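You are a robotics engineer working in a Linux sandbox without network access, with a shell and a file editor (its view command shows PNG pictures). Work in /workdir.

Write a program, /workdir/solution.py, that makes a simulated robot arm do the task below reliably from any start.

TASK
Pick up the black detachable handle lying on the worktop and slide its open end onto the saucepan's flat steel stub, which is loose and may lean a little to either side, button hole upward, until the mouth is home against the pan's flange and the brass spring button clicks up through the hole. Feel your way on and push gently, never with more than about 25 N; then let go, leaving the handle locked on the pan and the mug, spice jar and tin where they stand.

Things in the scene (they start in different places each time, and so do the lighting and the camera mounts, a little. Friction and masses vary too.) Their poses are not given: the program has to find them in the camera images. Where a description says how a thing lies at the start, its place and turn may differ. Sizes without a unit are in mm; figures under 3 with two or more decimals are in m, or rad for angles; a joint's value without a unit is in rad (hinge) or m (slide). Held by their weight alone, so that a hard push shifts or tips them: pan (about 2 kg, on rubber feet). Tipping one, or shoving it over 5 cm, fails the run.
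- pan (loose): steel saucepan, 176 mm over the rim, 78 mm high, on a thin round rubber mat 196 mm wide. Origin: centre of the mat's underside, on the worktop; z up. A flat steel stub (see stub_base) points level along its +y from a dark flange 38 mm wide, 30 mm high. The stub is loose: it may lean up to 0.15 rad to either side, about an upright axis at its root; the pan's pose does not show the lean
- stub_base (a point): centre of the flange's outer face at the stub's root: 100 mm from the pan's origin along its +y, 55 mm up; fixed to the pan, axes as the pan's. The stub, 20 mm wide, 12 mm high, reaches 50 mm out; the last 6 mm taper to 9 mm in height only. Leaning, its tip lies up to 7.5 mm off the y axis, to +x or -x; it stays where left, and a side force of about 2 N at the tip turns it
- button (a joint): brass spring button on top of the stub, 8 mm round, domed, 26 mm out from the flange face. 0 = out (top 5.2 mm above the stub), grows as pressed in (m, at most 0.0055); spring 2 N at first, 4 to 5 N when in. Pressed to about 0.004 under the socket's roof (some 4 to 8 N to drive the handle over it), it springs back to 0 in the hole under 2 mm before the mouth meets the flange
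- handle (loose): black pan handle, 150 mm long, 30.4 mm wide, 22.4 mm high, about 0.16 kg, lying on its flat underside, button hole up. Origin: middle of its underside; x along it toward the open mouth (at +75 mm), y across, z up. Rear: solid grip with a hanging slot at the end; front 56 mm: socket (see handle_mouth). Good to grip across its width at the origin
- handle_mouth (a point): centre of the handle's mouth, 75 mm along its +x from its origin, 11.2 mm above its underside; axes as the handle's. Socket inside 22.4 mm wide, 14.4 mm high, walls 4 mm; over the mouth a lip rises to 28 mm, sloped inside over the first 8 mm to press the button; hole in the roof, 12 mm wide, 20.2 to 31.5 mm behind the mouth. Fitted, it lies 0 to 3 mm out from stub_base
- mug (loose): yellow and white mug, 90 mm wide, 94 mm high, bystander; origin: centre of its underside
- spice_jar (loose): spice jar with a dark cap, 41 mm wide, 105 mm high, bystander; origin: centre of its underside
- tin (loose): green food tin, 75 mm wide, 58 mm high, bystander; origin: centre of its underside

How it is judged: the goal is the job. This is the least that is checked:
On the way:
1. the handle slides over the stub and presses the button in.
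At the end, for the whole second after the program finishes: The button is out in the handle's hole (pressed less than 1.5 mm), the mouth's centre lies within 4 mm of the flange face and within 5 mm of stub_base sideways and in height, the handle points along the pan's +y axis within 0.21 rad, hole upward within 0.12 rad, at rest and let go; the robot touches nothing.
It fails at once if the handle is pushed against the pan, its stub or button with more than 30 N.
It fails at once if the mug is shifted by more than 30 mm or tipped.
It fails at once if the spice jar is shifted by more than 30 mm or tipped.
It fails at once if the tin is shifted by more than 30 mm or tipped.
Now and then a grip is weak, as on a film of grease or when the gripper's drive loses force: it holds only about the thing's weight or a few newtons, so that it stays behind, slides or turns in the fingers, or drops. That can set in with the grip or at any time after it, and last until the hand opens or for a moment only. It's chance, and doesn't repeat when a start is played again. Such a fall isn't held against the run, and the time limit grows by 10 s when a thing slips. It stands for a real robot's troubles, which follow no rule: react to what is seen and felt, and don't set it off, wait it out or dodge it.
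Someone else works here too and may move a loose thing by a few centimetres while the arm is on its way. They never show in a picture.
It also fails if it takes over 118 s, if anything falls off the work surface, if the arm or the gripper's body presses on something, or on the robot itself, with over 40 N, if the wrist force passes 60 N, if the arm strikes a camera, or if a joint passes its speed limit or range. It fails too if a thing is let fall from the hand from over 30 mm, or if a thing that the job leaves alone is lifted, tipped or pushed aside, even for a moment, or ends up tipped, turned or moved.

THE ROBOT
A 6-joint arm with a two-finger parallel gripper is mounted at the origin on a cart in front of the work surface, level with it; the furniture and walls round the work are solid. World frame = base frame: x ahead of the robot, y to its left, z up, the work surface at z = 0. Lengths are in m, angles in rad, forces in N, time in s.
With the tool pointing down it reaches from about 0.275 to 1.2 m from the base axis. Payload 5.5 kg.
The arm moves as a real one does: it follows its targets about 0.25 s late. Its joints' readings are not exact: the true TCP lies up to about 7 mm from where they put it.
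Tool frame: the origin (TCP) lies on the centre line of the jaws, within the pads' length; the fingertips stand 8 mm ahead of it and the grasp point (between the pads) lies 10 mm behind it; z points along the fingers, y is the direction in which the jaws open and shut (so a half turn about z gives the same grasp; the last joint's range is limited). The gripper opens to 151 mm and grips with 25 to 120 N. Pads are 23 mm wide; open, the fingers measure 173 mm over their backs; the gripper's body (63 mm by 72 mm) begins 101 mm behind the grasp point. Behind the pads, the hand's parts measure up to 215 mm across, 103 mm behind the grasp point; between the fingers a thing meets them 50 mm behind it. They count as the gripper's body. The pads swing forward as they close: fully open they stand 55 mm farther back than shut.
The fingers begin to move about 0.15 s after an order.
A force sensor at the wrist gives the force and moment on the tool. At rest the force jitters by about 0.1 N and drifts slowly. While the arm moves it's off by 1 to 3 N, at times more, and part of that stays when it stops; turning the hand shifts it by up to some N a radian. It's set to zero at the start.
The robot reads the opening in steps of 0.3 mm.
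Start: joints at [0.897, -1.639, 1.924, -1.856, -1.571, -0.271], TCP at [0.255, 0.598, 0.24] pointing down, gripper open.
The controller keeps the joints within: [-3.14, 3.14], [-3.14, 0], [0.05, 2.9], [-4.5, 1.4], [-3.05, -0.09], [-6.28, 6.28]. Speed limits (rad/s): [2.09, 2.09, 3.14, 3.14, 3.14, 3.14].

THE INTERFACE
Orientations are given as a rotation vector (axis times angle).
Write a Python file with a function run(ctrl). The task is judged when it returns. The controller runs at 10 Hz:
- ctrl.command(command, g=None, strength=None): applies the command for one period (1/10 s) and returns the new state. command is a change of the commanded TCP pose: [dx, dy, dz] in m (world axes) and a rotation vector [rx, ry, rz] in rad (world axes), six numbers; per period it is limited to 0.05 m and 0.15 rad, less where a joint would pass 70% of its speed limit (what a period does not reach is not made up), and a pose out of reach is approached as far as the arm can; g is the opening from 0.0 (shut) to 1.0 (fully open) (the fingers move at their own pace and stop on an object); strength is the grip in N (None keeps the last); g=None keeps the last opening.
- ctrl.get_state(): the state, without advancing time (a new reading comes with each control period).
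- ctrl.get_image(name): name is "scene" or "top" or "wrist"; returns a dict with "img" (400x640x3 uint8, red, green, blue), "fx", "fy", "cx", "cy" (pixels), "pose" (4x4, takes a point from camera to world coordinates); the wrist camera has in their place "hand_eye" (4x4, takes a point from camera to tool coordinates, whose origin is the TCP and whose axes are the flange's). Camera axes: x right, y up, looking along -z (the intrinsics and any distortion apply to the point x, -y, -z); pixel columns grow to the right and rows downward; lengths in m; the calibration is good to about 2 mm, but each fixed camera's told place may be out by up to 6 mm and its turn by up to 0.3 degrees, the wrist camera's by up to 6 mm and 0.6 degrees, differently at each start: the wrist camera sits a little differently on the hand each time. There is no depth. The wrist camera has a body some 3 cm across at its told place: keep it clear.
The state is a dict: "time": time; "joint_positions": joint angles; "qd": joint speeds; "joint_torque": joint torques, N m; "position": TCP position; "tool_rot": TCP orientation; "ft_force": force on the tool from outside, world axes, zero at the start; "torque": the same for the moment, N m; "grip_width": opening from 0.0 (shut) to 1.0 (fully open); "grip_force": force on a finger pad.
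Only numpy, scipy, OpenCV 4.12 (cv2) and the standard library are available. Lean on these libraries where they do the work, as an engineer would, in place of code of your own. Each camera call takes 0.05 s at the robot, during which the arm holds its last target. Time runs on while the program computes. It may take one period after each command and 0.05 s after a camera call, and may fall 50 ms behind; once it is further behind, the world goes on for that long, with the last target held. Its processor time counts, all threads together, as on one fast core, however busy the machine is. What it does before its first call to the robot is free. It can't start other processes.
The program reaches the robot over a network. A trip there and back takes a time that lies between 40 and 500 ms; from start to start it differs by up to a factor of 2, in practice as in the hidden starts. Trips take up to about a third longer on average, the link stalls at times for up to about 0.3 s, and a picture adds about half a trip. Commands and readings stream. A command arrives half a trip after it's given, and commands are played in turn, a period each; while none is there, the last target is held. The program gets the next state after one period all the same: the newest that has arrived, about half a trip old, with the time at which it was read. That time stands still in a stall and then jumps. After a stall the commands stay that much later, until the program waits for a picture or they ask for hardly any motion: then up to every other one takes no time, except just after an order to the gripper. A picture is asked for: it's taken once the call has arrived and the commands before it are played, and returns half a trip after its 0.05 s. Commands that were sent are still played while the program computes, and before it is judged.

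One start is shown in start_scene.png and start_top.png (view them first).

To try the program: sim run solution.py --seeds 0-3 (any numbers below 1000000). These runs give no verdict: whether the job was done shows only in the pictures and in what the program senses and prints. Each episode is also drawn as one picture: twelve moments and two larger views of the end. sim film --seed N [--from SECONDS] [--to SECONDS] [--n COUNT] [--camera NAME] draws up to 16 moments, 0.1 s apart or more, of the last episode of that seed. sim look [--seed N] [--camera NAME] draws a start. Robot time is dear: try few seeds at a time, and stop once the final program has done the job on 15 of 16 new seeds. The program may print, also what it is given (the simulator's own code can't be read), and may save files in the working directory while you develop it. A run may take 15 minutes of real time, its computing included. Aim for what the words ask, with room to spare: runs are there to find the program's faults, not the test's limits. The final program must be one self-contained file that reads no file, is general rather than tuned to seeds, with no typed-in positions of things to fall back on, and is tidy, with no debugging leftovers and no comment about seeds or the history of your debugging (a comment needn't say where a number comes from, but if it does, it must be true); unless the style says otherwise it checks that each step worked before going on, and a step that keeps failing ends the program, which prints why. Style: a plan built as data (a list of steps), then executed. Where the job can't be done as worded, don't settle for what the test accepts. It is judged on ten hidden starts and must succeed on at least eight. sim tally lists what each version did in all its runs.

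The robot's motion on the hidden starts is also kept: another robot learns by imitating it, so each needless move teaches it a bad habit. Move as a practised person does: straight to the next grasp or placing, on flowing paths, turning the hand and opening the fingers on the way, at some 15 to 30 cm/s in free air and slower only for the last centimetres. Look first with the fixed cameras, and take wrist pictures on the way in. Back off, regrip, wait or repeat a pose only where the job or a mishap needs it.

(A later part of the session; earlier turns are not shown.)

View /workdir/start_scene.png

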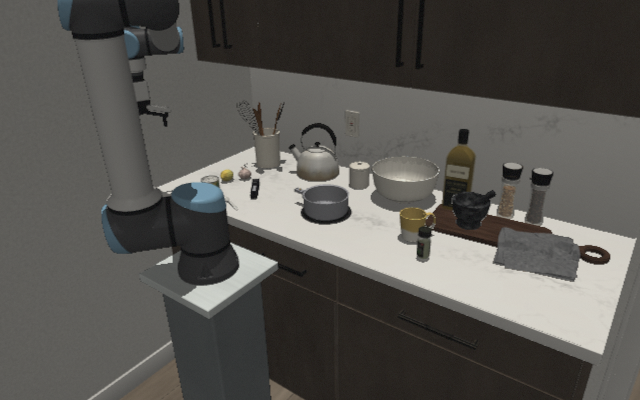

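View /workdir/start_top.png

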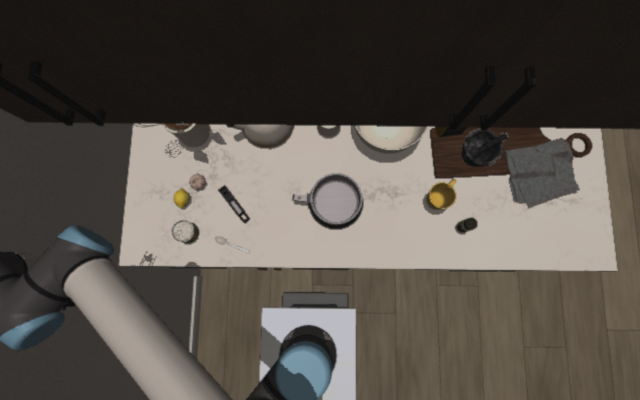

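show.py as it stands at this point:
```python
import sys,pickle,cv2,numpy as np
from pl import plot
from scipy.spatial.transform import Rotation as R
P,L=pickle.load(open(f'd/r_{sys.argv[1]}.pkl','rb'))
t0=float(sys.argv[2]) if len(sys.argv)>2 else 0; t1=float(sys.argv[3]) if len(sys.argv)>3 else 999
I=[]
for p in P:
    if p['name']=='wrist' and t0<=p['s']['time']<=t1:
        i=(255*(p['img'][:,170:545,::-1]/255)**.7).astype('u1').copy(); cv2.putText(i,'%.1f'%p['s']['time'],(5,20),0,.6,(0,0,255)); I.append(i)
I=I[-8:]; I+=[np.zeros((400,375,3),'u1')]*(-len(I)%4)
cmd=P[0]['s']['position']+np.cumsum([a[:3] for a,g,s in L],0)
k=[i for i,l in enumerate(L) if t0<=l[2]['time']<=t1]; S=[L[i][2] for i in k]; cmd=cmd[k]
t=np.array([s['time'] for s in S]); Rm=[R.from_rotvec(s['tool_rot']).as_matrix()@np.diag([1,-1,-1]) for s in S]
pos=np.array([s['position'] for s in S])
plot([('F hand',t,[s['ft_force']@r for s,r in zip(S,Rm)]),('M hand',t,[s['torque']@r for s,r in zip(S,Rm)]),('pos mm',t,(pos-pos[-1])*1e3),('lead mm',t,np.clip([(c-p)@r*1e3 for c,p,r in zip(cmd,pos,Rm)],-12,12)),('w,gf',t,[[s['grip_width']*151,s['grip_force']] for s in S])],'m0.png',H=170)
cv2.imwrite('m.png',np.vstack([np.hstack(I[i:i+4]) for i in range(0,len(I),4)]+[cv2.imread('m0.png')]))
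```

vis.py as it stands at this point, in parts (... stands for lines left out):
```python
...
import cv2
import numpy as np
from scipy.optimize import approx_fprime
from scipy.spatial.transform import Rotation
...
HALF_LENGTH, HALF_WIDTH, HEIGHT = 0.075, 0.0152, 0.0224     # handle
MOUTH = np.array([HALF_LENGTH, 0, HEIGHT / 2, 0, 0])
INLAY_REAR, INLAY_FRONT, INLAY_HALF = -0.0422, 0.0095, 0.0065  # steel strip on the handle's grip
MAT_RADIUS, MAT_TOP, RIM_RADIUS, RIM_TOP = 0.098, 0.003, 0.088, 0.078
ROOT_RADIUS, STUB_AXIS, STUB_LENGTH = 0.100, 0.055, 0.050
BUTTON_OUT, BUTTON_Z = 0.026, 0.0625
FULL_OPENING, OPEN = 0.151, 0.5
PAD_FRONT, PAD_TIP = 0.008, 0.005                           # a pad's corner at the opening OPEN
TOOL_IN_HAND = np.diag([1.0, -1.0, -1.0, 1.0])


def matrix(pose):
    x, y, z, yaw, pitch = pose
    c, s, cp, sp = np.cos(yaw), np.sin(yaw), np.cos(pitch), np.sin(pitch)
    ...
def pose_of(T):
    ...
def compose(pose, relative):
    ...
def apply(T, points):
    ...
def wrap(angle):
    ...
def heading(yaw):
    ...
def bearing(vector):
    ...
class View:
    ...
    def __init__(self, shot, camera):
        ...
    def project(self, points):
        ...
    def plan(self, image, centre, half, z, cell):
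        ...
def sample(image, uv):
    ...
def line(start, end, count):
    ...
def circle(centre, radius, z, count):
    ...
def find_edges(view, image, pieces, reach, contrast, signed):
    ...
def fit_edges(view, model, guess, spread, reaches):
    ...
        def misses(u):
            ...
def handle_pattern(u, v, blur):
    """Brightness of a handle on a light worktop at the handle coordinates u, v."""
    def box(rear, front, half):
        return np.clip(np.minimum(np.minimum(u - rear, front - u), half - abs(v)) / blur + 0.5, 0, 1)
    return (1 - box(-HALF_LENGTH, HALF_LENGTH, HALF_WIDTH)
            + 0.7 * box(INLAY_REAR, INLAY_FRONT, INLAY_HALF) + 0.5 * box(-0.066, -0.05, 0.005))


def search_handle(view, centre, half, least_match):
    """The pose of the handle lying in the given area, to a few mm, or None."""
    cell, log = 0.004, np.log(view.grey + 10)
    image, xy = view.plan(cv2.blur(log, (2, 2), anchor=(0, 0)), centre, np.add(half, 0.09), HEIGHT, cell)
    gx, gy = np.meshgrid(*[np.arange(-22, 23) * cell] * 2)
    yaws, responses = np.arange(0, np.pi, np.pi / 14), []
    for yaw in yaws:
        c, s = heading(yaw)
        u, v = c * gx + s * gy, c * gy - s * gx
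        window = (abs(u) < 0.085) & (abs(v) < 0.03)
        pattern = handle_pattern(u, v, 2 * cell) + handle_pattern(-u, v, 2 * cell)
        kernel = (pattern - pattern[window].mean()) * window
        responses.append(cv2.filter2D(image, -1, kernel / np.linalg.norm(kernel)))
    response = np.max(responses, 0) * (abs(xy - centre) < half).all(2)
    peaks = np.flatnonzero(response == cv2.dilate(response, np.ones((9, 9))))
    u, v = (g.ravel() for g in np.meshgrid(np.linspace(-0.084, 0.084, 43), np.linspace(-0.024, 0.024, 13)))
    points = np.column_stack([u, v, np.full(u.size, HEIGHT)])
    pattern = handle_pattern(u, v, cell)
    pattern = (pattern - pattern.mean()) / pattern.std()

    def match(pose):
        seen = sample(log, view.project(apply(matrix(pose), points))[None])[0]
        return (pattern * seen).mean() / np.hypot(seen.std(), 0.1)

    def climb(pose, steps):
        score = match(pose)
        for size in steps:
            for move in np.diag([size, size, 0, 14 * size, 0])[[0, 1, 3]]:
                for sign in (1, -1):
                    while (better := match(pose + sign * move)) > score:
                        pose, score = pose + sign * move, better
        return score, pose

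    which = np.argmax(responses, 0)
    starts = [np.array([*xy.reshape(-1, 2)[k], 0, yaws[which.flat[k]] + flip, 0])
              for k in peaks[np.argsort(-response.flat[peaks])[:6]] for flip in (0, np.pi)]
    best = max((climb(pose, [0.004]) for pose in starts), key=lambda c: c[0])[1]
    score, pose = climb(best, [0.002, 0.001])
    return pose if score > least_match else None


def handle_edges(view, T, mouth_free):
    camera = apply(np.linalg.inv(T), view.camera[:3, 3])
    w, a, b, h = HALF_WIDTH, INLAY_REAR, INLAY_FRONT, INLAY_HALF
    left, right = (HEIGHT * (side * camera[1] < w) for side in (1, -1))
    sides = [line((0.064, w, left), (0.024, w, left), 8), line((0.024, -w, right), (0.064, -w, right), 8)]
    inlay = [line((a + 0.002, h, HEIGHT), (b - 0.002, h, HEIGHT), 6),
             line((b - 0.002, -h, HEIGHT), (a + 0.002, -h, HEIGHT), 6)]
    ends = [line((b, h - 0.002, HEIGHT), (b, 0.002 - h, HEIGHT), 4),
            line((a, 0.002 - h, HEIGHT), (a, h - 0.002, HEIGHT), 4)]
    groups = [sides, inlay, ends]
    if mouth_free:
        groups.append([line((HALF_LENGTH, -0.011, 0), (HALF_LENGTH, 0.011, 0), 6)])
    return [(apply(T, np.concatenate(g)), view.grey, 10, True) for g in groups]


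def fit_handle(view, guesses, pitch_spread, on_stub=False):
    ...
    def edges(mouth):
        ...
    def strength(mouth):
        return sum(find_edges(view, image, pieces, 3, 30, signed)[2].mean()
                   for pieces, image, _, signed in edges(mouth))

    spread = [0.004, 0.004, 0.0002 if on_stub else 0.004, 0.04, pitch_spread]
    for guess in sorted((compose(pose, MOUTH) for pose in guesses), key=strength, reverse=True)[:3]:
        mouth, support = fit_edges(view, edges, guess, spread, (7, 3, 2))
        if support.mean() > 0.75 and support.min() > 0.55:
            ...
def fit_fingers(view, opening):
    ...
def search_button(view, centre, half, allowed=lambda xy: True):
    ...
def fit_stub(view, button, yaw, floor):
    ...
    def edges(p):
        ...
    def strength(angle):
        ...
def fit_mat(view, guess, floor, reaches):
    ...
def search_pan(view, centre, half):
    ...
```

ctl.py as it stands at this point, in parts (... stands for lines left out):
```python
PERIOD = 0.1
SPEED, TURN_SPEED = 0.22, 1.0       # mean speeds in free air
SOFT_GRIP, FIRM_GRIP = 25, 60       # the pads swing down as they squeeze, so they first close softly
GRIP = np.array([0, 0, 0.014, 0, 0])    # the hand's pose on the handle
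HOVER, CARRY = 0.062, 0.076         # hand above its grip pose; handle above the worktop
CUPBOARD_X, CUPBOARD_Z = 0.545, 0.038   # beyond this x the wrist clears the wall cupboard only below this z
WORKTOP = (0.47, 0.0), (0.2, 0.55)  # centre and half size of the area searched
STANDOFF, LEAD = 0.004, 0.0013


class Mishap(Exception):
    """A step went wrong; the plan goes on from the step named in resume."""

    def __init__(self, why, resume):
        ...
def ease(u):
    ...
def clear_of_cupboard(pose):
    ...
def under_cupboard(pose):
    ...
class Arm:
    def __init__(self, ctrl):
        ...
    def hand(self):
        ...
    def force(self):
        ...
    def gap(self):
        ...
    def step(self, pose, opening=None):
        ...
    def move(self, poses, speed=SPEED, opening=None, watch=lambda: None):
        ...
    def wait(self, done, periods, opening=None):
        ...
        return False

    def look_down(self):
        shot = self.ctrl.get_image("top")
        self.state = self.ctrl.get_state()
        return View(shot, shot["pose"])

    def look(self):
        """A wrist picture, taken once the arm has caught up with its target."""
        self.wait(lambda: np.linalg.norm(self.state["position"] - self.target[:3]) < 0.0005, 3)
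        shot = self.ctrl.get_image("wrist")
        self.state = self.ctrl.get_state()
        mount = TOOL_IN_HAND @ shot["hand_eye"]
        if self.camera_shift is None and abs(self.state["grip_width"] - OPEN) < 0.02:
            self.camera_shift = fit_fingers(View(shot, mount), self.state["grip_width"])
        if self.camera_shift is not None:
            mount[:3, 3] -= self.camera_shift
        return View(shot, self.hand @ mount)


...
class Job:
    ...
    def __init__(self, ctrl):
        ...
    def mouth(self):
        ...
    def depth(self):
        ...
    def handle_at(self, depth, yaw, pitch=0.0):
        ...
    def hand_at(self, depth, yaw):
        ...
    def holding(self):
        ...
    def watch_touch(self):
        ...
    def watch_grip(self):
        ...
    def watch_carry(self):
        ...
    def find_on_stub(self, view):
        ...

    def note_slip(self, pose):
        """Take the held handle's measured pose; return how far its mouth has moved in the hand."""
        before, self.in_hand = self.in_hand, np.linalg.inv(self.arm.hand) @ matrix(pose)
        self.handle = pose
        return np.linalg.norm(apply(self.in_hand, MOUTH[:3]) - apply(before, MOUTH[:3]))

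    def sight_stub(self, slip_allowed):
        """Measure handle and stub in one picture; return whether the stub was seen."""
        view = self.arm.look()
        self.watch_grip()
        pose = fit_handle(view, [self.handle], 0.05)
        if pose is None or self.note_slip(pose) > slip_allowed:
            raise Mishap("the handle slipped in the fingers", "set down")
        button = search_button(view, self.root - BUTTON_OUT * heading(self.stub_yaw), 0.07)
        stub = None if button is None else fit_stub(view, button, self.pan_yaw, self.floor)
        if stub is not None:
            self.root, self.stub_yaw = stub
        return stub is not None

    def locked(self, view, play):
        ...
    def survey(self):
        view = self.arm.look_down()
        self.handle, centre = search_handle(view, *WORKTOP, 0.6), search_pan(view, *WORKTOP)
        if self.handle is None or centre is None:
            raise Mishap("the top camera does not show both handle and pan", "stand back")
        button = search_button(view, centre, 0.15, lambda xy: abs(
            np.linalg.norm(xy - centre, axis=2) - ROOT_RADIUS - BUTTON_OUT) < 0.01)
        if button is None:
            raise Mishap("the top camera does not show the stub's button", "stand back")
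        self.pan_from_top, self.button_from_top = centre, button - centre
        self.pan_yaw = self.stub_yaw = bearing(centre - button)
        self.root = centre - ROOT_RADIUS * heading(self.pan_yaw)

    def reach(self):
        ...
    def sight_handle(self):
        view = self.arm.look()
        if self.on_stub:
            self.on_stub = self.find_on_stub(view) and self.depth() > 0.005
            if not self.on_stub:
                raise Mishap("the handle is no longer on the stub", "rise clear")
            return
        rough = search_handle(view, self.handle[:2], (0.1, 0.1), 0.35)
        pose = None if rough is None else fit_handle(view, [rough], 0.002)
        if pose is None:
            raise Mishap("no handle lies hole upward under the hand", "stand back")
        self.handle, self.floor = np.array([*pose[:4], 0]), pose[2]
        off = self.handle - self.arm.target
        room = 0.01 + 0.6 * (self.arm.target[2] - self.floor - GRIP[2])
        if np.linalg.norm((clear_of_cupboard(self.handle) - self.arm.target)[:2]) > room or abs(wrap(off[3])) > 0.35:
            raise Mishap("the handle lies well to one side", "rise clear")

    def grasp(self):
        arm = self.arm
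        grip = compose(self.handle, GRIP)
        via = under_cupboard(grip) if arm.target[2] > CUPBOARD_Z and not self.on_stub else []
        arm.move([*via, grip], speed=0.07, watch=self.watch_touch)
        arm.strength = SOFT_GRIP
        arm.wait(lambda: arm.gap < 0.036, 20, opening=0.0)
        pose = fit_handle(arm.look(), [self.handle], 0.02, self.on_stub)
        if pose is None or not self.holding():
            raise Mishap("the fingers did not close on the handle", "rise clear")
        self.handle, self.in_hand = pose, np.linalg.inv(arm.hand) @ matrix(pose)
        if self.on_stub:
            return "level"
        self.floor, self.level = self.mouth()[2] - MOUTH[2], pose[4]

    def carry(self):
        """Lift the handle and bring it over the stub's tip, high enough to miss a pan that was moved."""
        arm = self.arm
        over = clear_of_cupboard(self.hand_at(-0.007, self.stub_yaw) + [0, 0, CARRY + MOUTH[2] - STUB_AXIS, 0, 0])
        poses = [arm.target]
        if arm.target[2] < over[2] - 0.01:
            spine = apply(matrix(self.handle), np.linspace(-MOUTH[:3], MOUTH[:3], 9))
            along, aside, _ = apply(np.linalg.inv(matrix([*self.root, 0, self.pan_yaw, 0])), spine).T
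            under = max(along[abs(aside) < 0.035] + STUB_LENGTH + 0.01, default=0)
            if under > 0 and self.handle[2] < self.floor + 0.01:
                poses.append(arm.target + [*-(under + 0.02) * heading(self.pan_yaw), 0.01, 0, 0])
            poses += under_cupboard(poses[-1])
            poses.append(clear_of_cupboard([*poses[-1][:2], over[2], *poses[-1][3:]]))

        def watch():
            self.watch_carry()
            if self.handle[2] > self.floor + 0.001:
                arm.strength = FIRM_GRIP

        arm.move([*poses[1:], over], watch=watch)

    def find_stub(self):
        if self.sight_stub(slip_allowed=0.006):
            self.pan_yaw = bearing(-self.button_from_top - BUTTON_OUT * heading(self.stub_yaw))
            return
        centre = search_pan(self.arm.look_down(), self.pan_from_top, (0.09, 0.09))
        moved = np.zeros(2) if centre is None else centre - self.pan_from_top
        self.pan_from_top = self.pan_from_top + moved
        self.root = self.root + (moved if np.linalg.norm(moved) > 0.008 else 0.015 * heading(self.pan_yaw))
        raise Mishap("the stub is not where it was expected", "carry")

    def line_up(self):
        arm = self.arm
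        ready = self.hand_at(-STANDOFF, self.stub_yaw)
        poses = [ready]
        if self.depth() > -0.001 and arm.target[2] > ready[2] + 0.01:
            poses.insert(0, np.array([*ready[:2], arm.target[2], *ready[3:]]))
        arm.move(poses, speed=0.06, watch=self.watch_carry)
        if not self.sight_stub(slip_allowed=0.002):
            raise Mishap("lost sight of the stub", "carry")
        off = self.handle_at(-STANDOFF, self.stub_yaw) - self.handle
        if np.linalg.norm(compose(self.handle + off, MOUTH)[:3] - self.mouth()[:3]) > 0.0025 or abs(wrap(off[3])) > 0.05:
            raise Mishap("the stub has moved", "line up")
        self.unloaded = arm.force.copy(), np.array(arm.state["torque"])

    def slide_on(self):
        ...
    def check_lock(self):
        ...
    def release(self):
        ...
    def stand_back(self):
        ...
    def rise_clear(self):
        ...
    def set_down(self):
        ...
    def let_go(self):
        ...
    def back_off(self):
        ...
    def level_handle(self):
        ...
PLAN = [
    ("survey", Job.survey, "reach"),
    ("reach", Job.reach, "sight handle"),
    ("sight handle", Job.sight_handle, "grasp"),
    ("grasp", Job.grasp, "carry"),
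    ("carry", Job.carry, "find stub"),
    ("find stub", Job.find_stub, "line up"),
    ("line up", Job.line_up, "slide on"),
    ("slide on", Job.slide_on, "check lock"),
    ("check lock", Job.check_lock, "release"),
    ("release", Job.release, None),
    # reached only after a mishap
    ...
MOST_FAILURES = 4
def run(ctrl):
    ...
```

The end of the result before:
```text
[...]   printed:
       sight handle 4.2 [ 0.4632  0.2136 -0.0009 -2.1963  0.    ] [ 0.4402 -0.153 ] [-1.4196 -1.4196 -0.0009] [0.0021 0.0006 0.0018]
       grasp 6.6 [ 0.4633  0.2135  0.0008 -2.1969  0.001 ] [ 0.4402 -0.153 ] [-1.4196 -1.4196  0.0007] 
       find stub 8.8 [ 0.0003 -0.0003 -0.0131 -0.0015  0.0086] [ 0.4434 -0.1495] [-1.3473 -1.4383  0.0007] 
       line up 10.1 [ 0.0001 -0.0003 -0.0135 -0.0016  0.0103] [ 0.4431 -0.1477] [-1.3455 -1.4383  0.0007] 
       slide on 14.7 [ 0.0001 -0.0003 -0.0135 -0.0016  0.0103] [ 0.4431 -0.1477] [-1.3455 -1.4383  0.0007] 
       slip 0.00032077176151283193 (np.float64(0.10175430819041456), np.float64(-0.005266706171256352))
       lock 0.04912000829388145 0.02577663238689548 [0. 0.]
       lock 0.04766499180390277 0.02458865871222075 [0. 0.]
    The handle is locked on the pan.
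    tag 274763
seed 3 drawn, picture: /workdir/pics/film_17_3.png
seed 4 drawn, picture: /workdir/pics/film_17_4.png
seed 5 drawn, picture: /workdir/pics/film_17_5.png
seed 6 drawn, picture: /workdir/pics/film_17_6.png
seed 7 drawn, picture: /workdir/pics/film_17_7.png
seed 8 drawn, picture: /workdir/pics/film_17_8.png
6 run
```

```bash
cd /workdir; cat > t7.py <<'E'
from vis import *
import vis,pickle,sys,time
np.set_printoptions(precision=4,suppress=True,linewidth=150)
for tag in sys.argv[1:]:
  P,L=pickle.load(open(f'd/r_{tag}.pkl','rb'))
  cmd=P[0]['s']['position']+np.cumsum([a[:3] for a,g,s in L],0); t=np.array([s['time'] for a,g,s in L])
  for p in P[1:]:
    k=np.searchsorted(t,p['s']['time']-1e-6)-1
    print(tag,round(p['s']['time'],2),round(t[k],2),(cmd[k]-p['s']['position'])*1e3,abs(p['s']['qd']).max().round(4))
E
python3 t7.py 295805 539693 338735; python3 show.py 240186 0 13; python3 - <<'E'
import sys; sys.path.insert(0,'/workdir')
from vis import *
import pickle
P,L=pickle.load(open('/workdir/d/r_240186.pkl','rb'))
p=P[1];he=TOOL_IN_HAND@p['hand_eye']; sh=fit_fingers(View(p,he),p['s']['grip_width']);print(sh); he[:3,3]-=sh
T=np.eye(4);T[:3,:3]=Rotation.from_rotvec(p['s']['tool_rot']).as_matrix();T[:3,3]=p['s']['position'];H=T@TOOL_IN_HAND
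v=View(p,H@he); print(pose_of(H))
r=search_handle(v,H[:2,3],(.1,.1),0);print(r)
for g in (r,[.4675,.2538,0,2.12,0]): print(fit_edges(v,lambda q:handle_edges(v,matrix(q),True),g,[.004,.004,.004,.04,.002],(7,3,2)))
E
```

View /workdir/m.png

```text
295805 4.77 4.13 [ 0.0314 -0.0537 -0.0174] 0.0036
295805 7.47 6.85 [-0.5673 -0.1515 -0.5961] 0.0011
295805 10.21 9.57 [ 0.1175 -0.5198  0.1382] 0.0113
295805 11.84 11.21 [ 0.2271 -0.0963  0.004 ] 0.0045
295805 17.87 17.24 [ 0.1671 -0.7759  0.2895] 0.0016
295805 20.1 19.47 [-0.0377 -0.0002  0.2063] 0.0053
539693 3.57 3.09 [ 0.1363 -0.1979 -0.0811] 0.0024
539693 6.02 5.52 [-0.5411 -0.0749 -0.5541] 0.0013
539693 8.59 8.12 [ 0.2122 -0.3332  0.1684] 0.0159
539693 10.07 9.59 [ 0.2402 -0.0753 -0.0665] 0.0053
539693 15.86 15.38 [ 0.1071 -0.7112  0.1771] 0.001
539693 17.84 17.36 [-0.026  -0.002   0.3425] 0.0083
338735 3.95 3.52 [ 0.1023 -0.1393 -0.0367] 0.0095
338735 6.42 5.99 [-0.586  -0.0133 -0.5991] 0.0009
338735 8.56 8.12 [ 0.0857 -0.463   0.1291] 0.032
338735 10.0 9.56 [ 0.0858 -0.0195 -0.1103] 0.0075
338735 15.53 15.1 [ 0.2928 -0.857   0.3101] 0.0008
338735 17.62 17.03 [0.0084 0.016  0.1419] 0.0028
[ 0.00370525 -0.00086091  0.00175032]
[ 4.69894766e-01  2.32202383e-01  7.60940662e-02  2.11692890e+00
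 -1.58209087e-05]
[0.46689477 0.25320238 0.         5.27318793 0.        ]
(array([ 4.67678486e-01,  2.54322287e-01, -7.05700143e-03,  5.25523278e+00,
        1.06316182e-04]), array([0.625     , 0.33333333, 0.5       , 0.        ]))
(array([ 4.66477028e-01,  2.54710139e-01,  2.05440802e-03,  2.11997108e+00,
       -7.32921472e-04]), array([1.   , 1.   , 0.875, 1.   ]))
```

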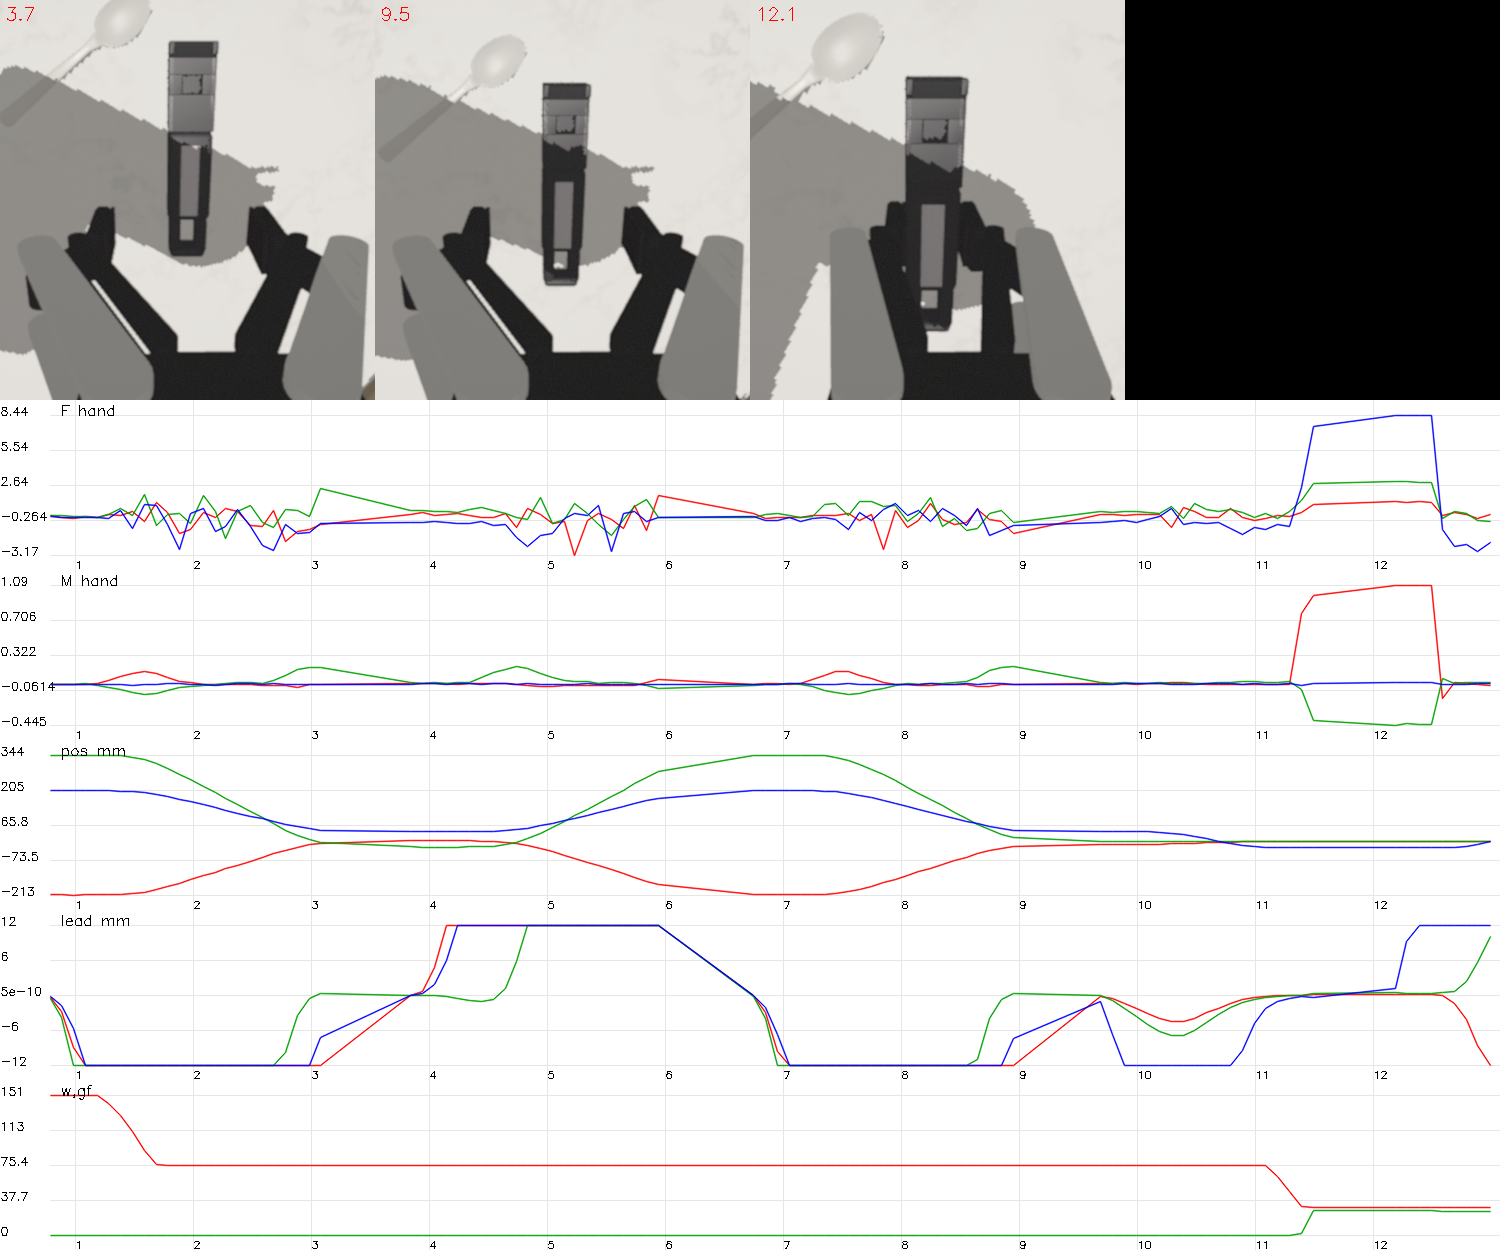

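```bash
cd /workdir; python3 - <<'E'
s=open('vis.py').read()
a=s.index("def search_handle"); b=s.index("def handle_edges")
s=s[:a]+'''def search_handle(view, centre, half):
    """Poses at which the handle may lie in the given area, good to a few mm, the likeliest first."""
    cell, log = 0.004, np.log(view.grey + 10)
    image, xy = view.plan(log, centre, np.add(half, 0.09), HEIGHT, cell)
    gx, gy = np.meshgrid(*[np.arange(-22, 23) * cell] * 2)
    yaws, responses = np.arange(0, np.pi, np.pi / 14), []
    for yaw in yaws:
        c, s = heading(yaw)
        u, v = c * gx + s * gy, c * gy - s * gx
        window = (abs(u) < 0.085) & (abs(v) < 0.03)
        pattern = handle_pattern(u, v, 2 * cell) + handle_pattern(-u, v, 2 * cell)
        kernel = (pattern - pattern[window].mean()) * window
        responses.append(cv2.filter2D(image, -1, kernel / np.linalg.norm(kernel)))
    response = np.max(responses, 0) * (abs(xy - centre) < half).all(2)
    peaks = np.flatnonzero(response == cv2.dilate(response, np.ones((9, 9))))
    peaks = peaks[np.argsort(-response.flat[peaks])[:6]]

    u, v = np.meshgrid(np.linspace(-0.084, 0.084, 43), np.linspace(-0.024, 0.024, 13))
    points, pattern = np.dstack([u, v, np.full(u.shape, HEIGHT)]), handle_pattern(u, v, cell)
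    pattern = (pattern - pattern.mean()) / pattern.std()

    def patch(pose):
        return sample(log, view.project(apply(matrix(pose), points)))

    def match(pose):
        seen = patch(pose)
        return (pattern * seen).mean() / np.hypot(seen.std(), 0.1)

    def climb(pose, sizes):
        score = match(pose)
        for size in sizes:
            for move in np.diag([size, size, 0, 14 * size, 0])[[0, 1, 3]]:
                for sign in (1, -1):
                    while (better := match(pose + sign * move)) > score:
                        pose, score = pose + sign * move, better
        return pose

    def inlay_behind(pose):
        """Glare can brighten either end, but only the rear has a light strip between dark rails."""
        seen = patch(pose)
        ridge = seen[6] - (seen[3:5].min(0) + seen[8:10].min(0)) / 2
        return ridge @ (np.sign(-u[0]) * (abs(abs(u[0]) - 0.04) < 0.026))

    half_turn, which = np.array([0, 0, 0, np.pi, 0]), np.argmax(responses, 0)
    starts = [np.array([*xy.reshape(-1, 2)[k], 0, yaws[which.flat[k]], 0]) for k in peaks]
    places = [max(climb(pose, [0.004]), climb(pose + half_turn, [0.004]), key=match) for pose in starts]
    poses = []
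    for place in sorted(places, key=match, reverse=True)[:2]:
        both = [climb(pose, [0.002, 0.001]) for pose in (place, place + half_turn)]
        if max(map(match, both)) > 0.35:
            poses += sorted(both, key=inlay_behind, reverse=True)
    return poses


'''+s[b:]
s=s.replace("PAD_FRONT, PAD_TIP = 0.008, 0.005 ","PAD_FRONT, PAD_TIP = 0.0105, 0.005")
open('vis.py','w').write(s)
s=open('ctl.py').read()
s=s.replace("""        self.handle, centre = search_handle(view, *WORKTOP, 0.6), search_pan(view, *WORKTOP)
        if self.handle is None or""","""        handles, centre = search_handle(view, *WORKTOP), search_pan(view, *WORKTOP)
        if not handles or""").replace("        self.pan_from_top, self.button_from_top = centre, button - centre","        self.handle, self.pan_from_top, self.button_from_top = handles[0], centre, button - centre")
s=s.replace("""        rough = search_handle(view, self.handle[:2], (0.1, 0.1), 0.35)
        pose = None if rough is None else fit_handle(view, [rough], 0.002)
""","""        pose = fit_handle(view, [self.handle, *search_handle(view, self.handle[:2], (0.1, 0.1))], 0.002)
""")
s=s.replace("def look(self):","def look(self, settle=3):").replace("< 0.0005, 3)","< 0.0005, settle)")
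s=s.replace("def sight_stub(self, slip_allowed):","def sight_stub(self, slip_allowed, settle):").replace("""        view = self.arm.look()
        self.watch_grip()
        pose = fit""","""        view = self.arm.look(settle)
        self.watch_grip()
        pose = fit""").replace("slip_allowed=0.006","slip_allowed=0.006, settle=3").replace("slip_allowed=0.002","slip_allowed=0.002, settle=5")
open('ctl.py','w').write(s)
E
for s in $(seq 100 139); do sim look --seed $s --camera top; done | tail -1
cat > t8.py <<'E'
from vis import *
import pickle,glob,time
c=pickle.load(open('d/st0.pkl','rb'))['top']; ims=[]
F=sorted(glob.glob('pics/look_*.png'),key=lambda f:int(f[10:-4])); F=F[:6]+F[8:]
for f in F:
    im=cv2.imread(f); c['img']=im[...,::-1].copy(); v=View(c,c['pose'])
    H=search_handle(v,(.47,0),(.2,.55)); p=search_pan(v,(.47,0),(.2,.55))
    b=None if p is None else search_button(v,p,.15,lambda xy:abs(np.linalg.norm(xy-p,axis=2)-.126)<.01)
    if not H or b is None: print(f,'FAIL',len(H),p,b); continue
    h=H[0]; r=np.linalg.norm(b-p)
    if abs(r-.126)>.004 or abs(bearing(b-p)-1.57)>.28: print(f,r,bearing(b-p))
    uv=v.project(np.array([[*h[:2],.02],[*(h[:2]+.095*heading(h[3])),.02],[*b,.06]])); q=uv[0].round().astype(int)
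    crop=cv2.resize(im[q[1]-32:q[1]+32,q[0]-32:q[0]+32],None,fx=2.5,fy=2.5,interpolation=cv2.INTER_CUBIC)
    cv2.circle(crop,((uv[1]-q+32.5)*2.5).astype(int),3,(0,0,255),-1); ims.append(crop)
ims+=[ims[0]*0]*(-len(ims)%11);cv2.imwrite('m.png',np.vstack([np.hstack(ims[i:i+11]) for i in range(0,len(ims),11)])); print(len(F))
E
python3 t8.py
```

View /workdir/m.png

```text
picture: /workdir/pics/look_68.png
pics/look_47.png 0.12141336624029456 1.4886940509357656
66
```

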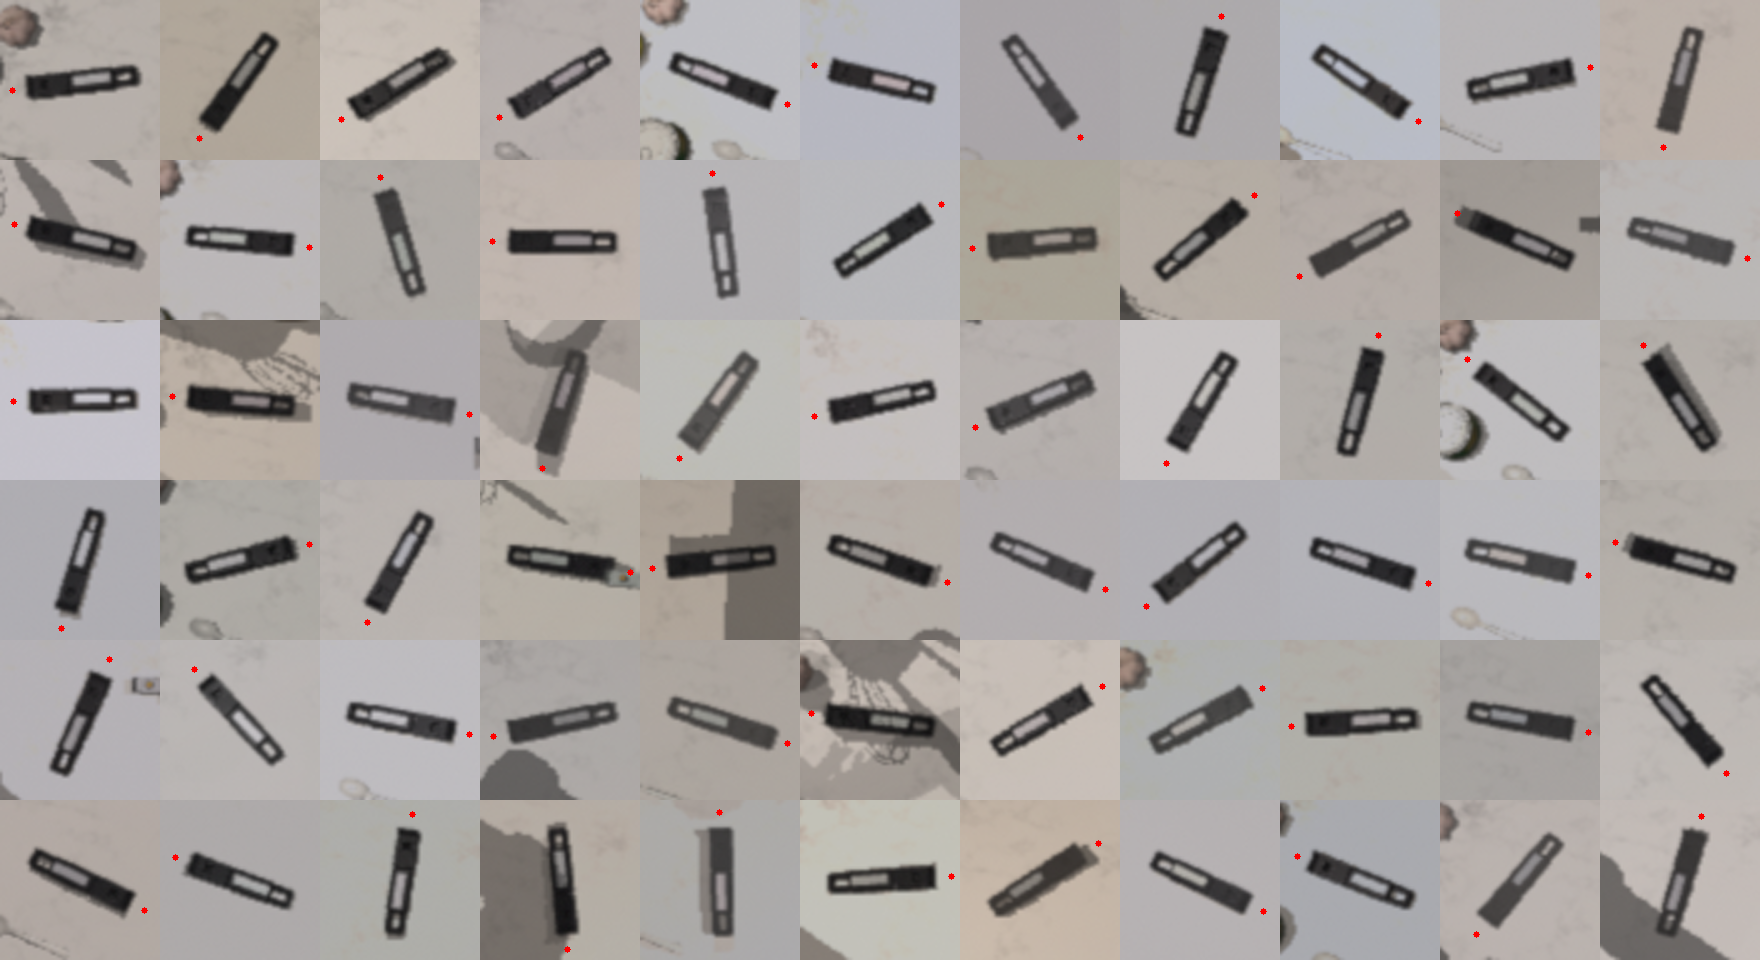

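```bash
cd /workdir; python3 - <<'E'
s=open('vis.py').read()
s=s.replace("""    groups = [sides, inlay, ends]
    if mouth_free:
        groups.append([line((HALF_LENGTH, -0.011, 0), (HALF_LENGTH, 0.011, 0), 6)])
    return [(apply(T, np.concatenate(g)), view.grey, 10, True) for g in groups]""","""    ends.append(line((-HALF_LENGTH, 0.002, HEIGHT - 0.0014), (-HALF_LENGTH, -0.008, HEIGHT - 0.0014), 3))
    if mouth_free:
        ends.append(line((HALF_LENGTH, -0.011, 0), (HALF_LENGTH, 0.011, 0), 6))
    return [(apply(T, np.concatenate(g)), view.grey, 10, True) for g in (sides, inlay, ends)]""")
s=s.replace("if support.mean() > 0.75 and support.min() > 0.55:","if (support > [0.45, 0.7, 0.55]).all():")
open('vis.py','w').write(s)
s=open('ctl.py').read()
s=s.replace("arm.move([*via, grip], speed=0.07, watch","arm.move([*via, grip], speed=0.07, opening=NARROW, watch")
s=s.replace("STANDOFF, LEAD","NARROW = 0.35                       # the opening for the last of the way down\nSTANDOFF, LEAD",1)
s=s.replace("abs(aside) < 0.035] + STUB_LENGTH + 0.01","abs(aside) < 0.045] + STUB_LENGTH + 0.015").replace("(under + 0.02)","(under + 0.015)")
open('ctl.py','w').write(s)
E
cat > t9.py <<'E'
from vis import *
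import pickle,glob
np.set_printoptions(precision=4,suppress=True,linewidth=150)
for f in sorted(glob.glob('d/r_*')):
  P,L=pickle.load(open(f,'rb')); W=[p for p in P if p['name']=='wrist']
  p=W[0]; he=TOOL_IN_HAND@p['hand_eye']; sh=fit_fingers(View(p,he),p['s']['grip_width']); he[:3,3]-=sh
  o=[]
  for p in [w for w in W if w['s']['grip_width']<.25][:3]:
    v=View(p,he)
    for free in (True,False):
        q,s=fit_edges(v,lambda m:handle_edges(v,matrix(m)@matrix(-MOUTH),free),[.078,0,-.002,0,0],[.004,.004,.004,.04,.05],(7,3,2)); o+=[q[2]*1e3,s.min()]
  print(f,np.round(o,1))
E
python3 t9.py; cat vis.py ctl.py wrap.py > dev.py; sim run dev.py --seeds 105,110,111,118,123
```

```text
d/r_169126.pkl [-1.3  1.  -1.5  1.  -1.6  1.  -4.2  1.  -1.4  1.  -3.5  1. ]
d/r_240186.pkl [-1.2  1.  -1.5  1.  -0.4  1.  -0.9  1.  -0.4  1.  -1.1  0.9]
d/r_266247.pkl [-1.6  1.  -2.9  1.  -2.   1.  -2.2  1.  -1.9  1.  -2.3  1. ]
d/r_274763.pkl [-1.6  1.  -2.6  1.  -2.4  1.  -3.2  1.  -2.9  1.  -3.2  1. ]
d/r_295805.pkl [-2.2  1.  -3.8  1.  -2.7  1.  -3.6  1.  -3.6  1.  -3.7  1. ]
d/r_338735.pkl [-2.3  1.  -2.7  1.  -3.1  1.  -2.3  1.  -2.8  1.  -2.3  1. ]
d/r_462728.pkl [-1.9  1.  -2.5  1.  -3.2  1.  -3.6  1.  -3.1  1.  -3.5  1. ]
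d/r_539693.pkl [-1.7  1.  -2.6  1.  -2.2  1.  -1.5  1.  -2.2  0.9 -0.5  1. ]
d/r_886655.pkl [-1.4  0.9 -1.   0.9 -2.3  1.  -3.1  1.  -2.3  1.  -3.1  1. ]
seed 105: ran (24.23 s, 0.59 s of it while the program computed)
  peaks (forces smoothed over 0.04 s; joint_speed as a share of its limit): {'wrist_N': 28.54, 'joint_speed': 0.24}; upsets: ['handle was moved 29 mm at 2.3 s']
  printed:
       sight handle 3.5 [0.5084 0.3176 0.0017 0.8943 0.    ] [ 0.4711 -0.1255] [-1.5448 -1.5448  0.0017] None
    6.2 s, grasp: the fingers did not close on the handle
       sight handle 9.1 [0.5141 0.3137 0.0005 0.9194 0.    ] [ 0.4711 -0.1255] [-1.5448 -1.5448  0.0005] None
    11.9 s, grasp: the fingers did not close on the handle
       sight handle 14.7 [0.52   0.3105 0.001  0.9298 0.    ] [ 0.4711 -0.1255] [-1.5448 -1.5448  0.001 ] None
    17.3 s, grasp: the fingers did not close on the handle
       sight handle 20.2 [0.5264 0.3071 0.0008 0.9535 0.    ] [ 0.4711 -0.1255] [-1.5448 -1.5448  0.0008] None
    22.7 s, grasp: the fingers did not close on the handle
    Giving up: 'grasp' failed 4 times.
    tag 202601
seed 110: ran (27.52 s, 0.56 s of it while the program computed)
  peaks (forces smoothed over 0.04 s; joint_speed as a share of its limit): {'wrist_N': 26.44, 'joint_speed': 0.28}
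  printed:
       sight handle 4.5 [ 0.5106  0.0909 -0.0002 -1.699   0.    ] [ 0.4678 -0.0274] [-1.5549 -1.5549 -0.0002] [-0.0015 -0.001   0.0032]
       grasp 7.2 [ 0.5104  0.0918  0.0008 -1.6972 -0.0106] [ 0.4678 -0.0274] [-1.5549 -1.5549  0.0016] 
    8.3 s, carry: the handle left the fingers
       sight handle 11.1 [ 0.5068  0.0939  0.0014 -1.689   0.    ] [ 0.4678 -0.0274] [-1.5549 -1.5549  0.0014] [-0.0015 -0.001   0.0032]
       grasp 13.7 [ 0.5073  0.0942  0.001  -1.6852 -0.0076] [ 0.4678 -0.0274] [-1.5549 -1.5549  0.0016] 
    13.8 s, carry: the handle touched something on its way
       sight handle 17.6 [ 0.5056  0.135   0.0012 -1.6845  0.    ] [ 0.4678 -0.0274] [-1.5549 -1.5549  0.0012] [-0.0015 -0.001   0.0032]
       grasp 19.4 [ 0.5054  0.1351  0.0012 -1.682  -0.0098] [ 0.4678 -0.0274] [-1.5549 -1.5549  0.0019] 
    20.3 s, carry: the handle left the fingers
       sight handle 23.0 [ 0.5004  0.1361 -0.0002 -1.6744  0.    ] [ 0.4678 -0.0274] [-1.5549 -1.5549 -0.0002] [-0.0015 -0.001   0.0032]
       grasp 25.8 [ 0.5006  0.1356  0.001  -1.6712 -0.0067] [ 0.4678 -0.0274] [-1.5549 -1.5549  0.0015] 
    25.9 s, carry: the handle touched something on its way
    Giving up: 'carry' failed 4 times.
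    tag 571360
seed 111: ran (26.88 s, 0.51 s of it while the program computed)
  peaks (forces smoothed over 0.04 s; joint_speed as a share of its limit): {'wrist_N': 30.16, 'joint_speed': 0.34}
  printed:
       sight handle 4.0 [0.508  0.1321 0.0006 1.6665 0.    ] [ 0.3996 -0.2735] [-1.4704 -1.4704  0.0006] [-0.0001 -0.002   0.0001]
       grasp 6.4 [ 0.5094  0.1326  0.0018  1.6728 -0.0139] [ 0.3996 -0.2735] [-1.4704 -1.4704  0.0029] 
    6.5 s, carry: the handle touched something on its way
       sight handle 10.0 [0.502  0.1922 0.0014 1.666  0.    ] [ 0.3996 -0.2735] [-1.4704 -1.4704  0.0014] [-0.0001 -0.002   0.0001]
       grasp 11.7 [ 0.5026  0.1922  0.0017  1.6693 -0.0091] [ 0.3996 -0.2735] [-1.4704 -1.4704  0.0023] 
       find stub 16.0 [ 0.     -0.0004 -0.0147  0.0039 -0.0081] [ 0.4036 -0.2678] [-1.4169 -1.4841  0.0023] 
       line up 17.7 [ 0.     -0.0004 -0.0148  0.0041 -0.0102] [ 0.4037 -0.2676] [-1.4177 -1.4841  0.0023] 
       slide on 22.8 [ 0.     -0.0004 -0.0148  0.0041 -0.0102] [ 0.4037 -0.2676] [-1.4177 -1.4841  0.0023] 
       slip 0.00031570884518303233 (np.float64(0.10202761763866089), np.float64(0.0055384045416952965))
       lock 0.04901065650418913 0.0260949069530232 [0. 0.]
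       lock 0.04751127390081214 0.024690953189847598 [0. 0.]
    The handle is locked on the pan.
    tag 306470
seed 118: ran (25.1 s, 0.48 s of it while the program computed)
  peaks (forces smoothed over 0.04 s; joint_speed as a share of its limit): {'wrist_N': 19.8, 'joint_speed': 0.4}; upsets: ['handle was moved 15 mm at 2.5 s']
  printed:
       sight handle 3.8 [ 0.452   0.1547 -0.0011 -0.3919  0.    ] [0.5088 0.0244] [-1.6358 -1.6358 -0.0011] [ 0.0011  0.001  -0.0019]
       grasp 6.3 [ 0.4527  0.1542  0.0006 -0.3945 -0.0013] [0.5088 0.0244] [-1.6358 -1.6358  0.0007] 
    6.4 s, carry: the handle touched something on its way
       sight handle 10.1 [ 0.4555  0.2141  0.0006 -0.3926  0.    ] [0.5088 0.0244] [-1.6358 -1.6358  0.0006] [ 0.0011  0.001  -0.0019]
       grasp 11.8 [ 0.4557  0.2136  0.0008 -0.3944 -0.0087] [0.5088 0.0244] [-1.6358 -1.6358  0.0015] 
       find stub 14.3 [ 0.0001 -0.0004 -0.0147 -0.0028 -0.0018] [0.513  0.0246] [-1.6555 -1.6306  0.0015] 
       line up 16.0 [ 0.0001 -0.0004 -0.0147 -0.0026 -0.0014] [0.5135 0.0247] [-1.658  -1.6306  0.0015] 
       slide on 20.8 [ 0.0001 -0.0004 -0.0147 -0.0026 -0.0014] [0.5135 0.0247] [-1.658  -1.6306  0.0015] 
       slip 0.0004123508303172702 (np.float64(0.10149040912490172), np.float64(-0.013776052610138478))
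       lock 0.049488679470404584 0.025543110622450342 [0. 0.]
       lock 0.04833812308072239 0.02474568206966355 [0. 0.]
    The handle is locked on the pan.
    tag 137265
seed 123: ran (27.96 s, 0.48 s of it while the program computed)
  peaks (forces smoothed over 0.04 s; joint_speed as a share of its limit): {'wrist_N': 27.16, 'joint_speed': 0.55}; upsets: ['handle was moved 18 mm at 2.0 s']
  printed:
       sight handle 3.6 [ 0.5351  0.264  -0.0002  1.4727  0.    ] [ 0.4616 -0.0986] [-1.6715 -1.6715 -0.0002] [ 0.0008 -0.0003  0.0019]
       grasp 6.2 [ 0.5362  0.2648  0.0014  1.4797 -0.0104] [ 0.4616 -0.0986] [-1.6715 -1.6715  0.0022] 
    6.3 s, carry: the handle touched something on its way
       sight handle 10.1 [0.5389 0.3251 0.0016 1.5713 0.    ] [ 0.4616 -0.0986] [-1.6715 -1.6715  0.0016] [ 0.0008 -0.0003  0.0019]
       grasp 12.1 [ 0.5395  0.3253  0.0019  1.5761 -0.0072] [ 0.4616 -0.0986] [-1.6715 -1.6715  0.0024] 
       find stub 16.5 [ 0.0001 -0.0003 -0.0147  0.0063 -0.0054] [ 0.4584 -0.1045] [-1.7475 -1.6518  0.0024] 
       line up 18.4 [ 0.0001 -0.0003 -0.0146  0.0059 -0.0096] [ 0.4584 -0.1043] [-1.7492 -1.6518  0.0024] 
       slide on 23.4 [ 0.0001 -0.0003 -0.0146  0.0059 -0.0096] [ 0.4584 -0.1043] [-1.7492 -1.6518  0.0024] 
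       slip 0.00027465113889101284 (np.float64(0.10192921367835937), np.float64(-0.0038717482294199357))
       lock 0.04947668595319975 0.02602531443203647 [0. 0.]
       lock 0.04865695921828634 0.02511613197557574 [0. 0.]
    The handle is locked on the pan.
    tag 048157
seed 105 drawn, picture: /workdir/pics/film_22_105.png
seed 110 drawn, picture: /workdir/pics/film_22_110.png
seed 111 drawn, picture: /workdir/pics/film_22_111.png
seed 118 drawn, picture: /workdir/pics/film_22_118.png
seed 123 drawn, picture: /workdir/pics/film_22_123.png
5 run
```

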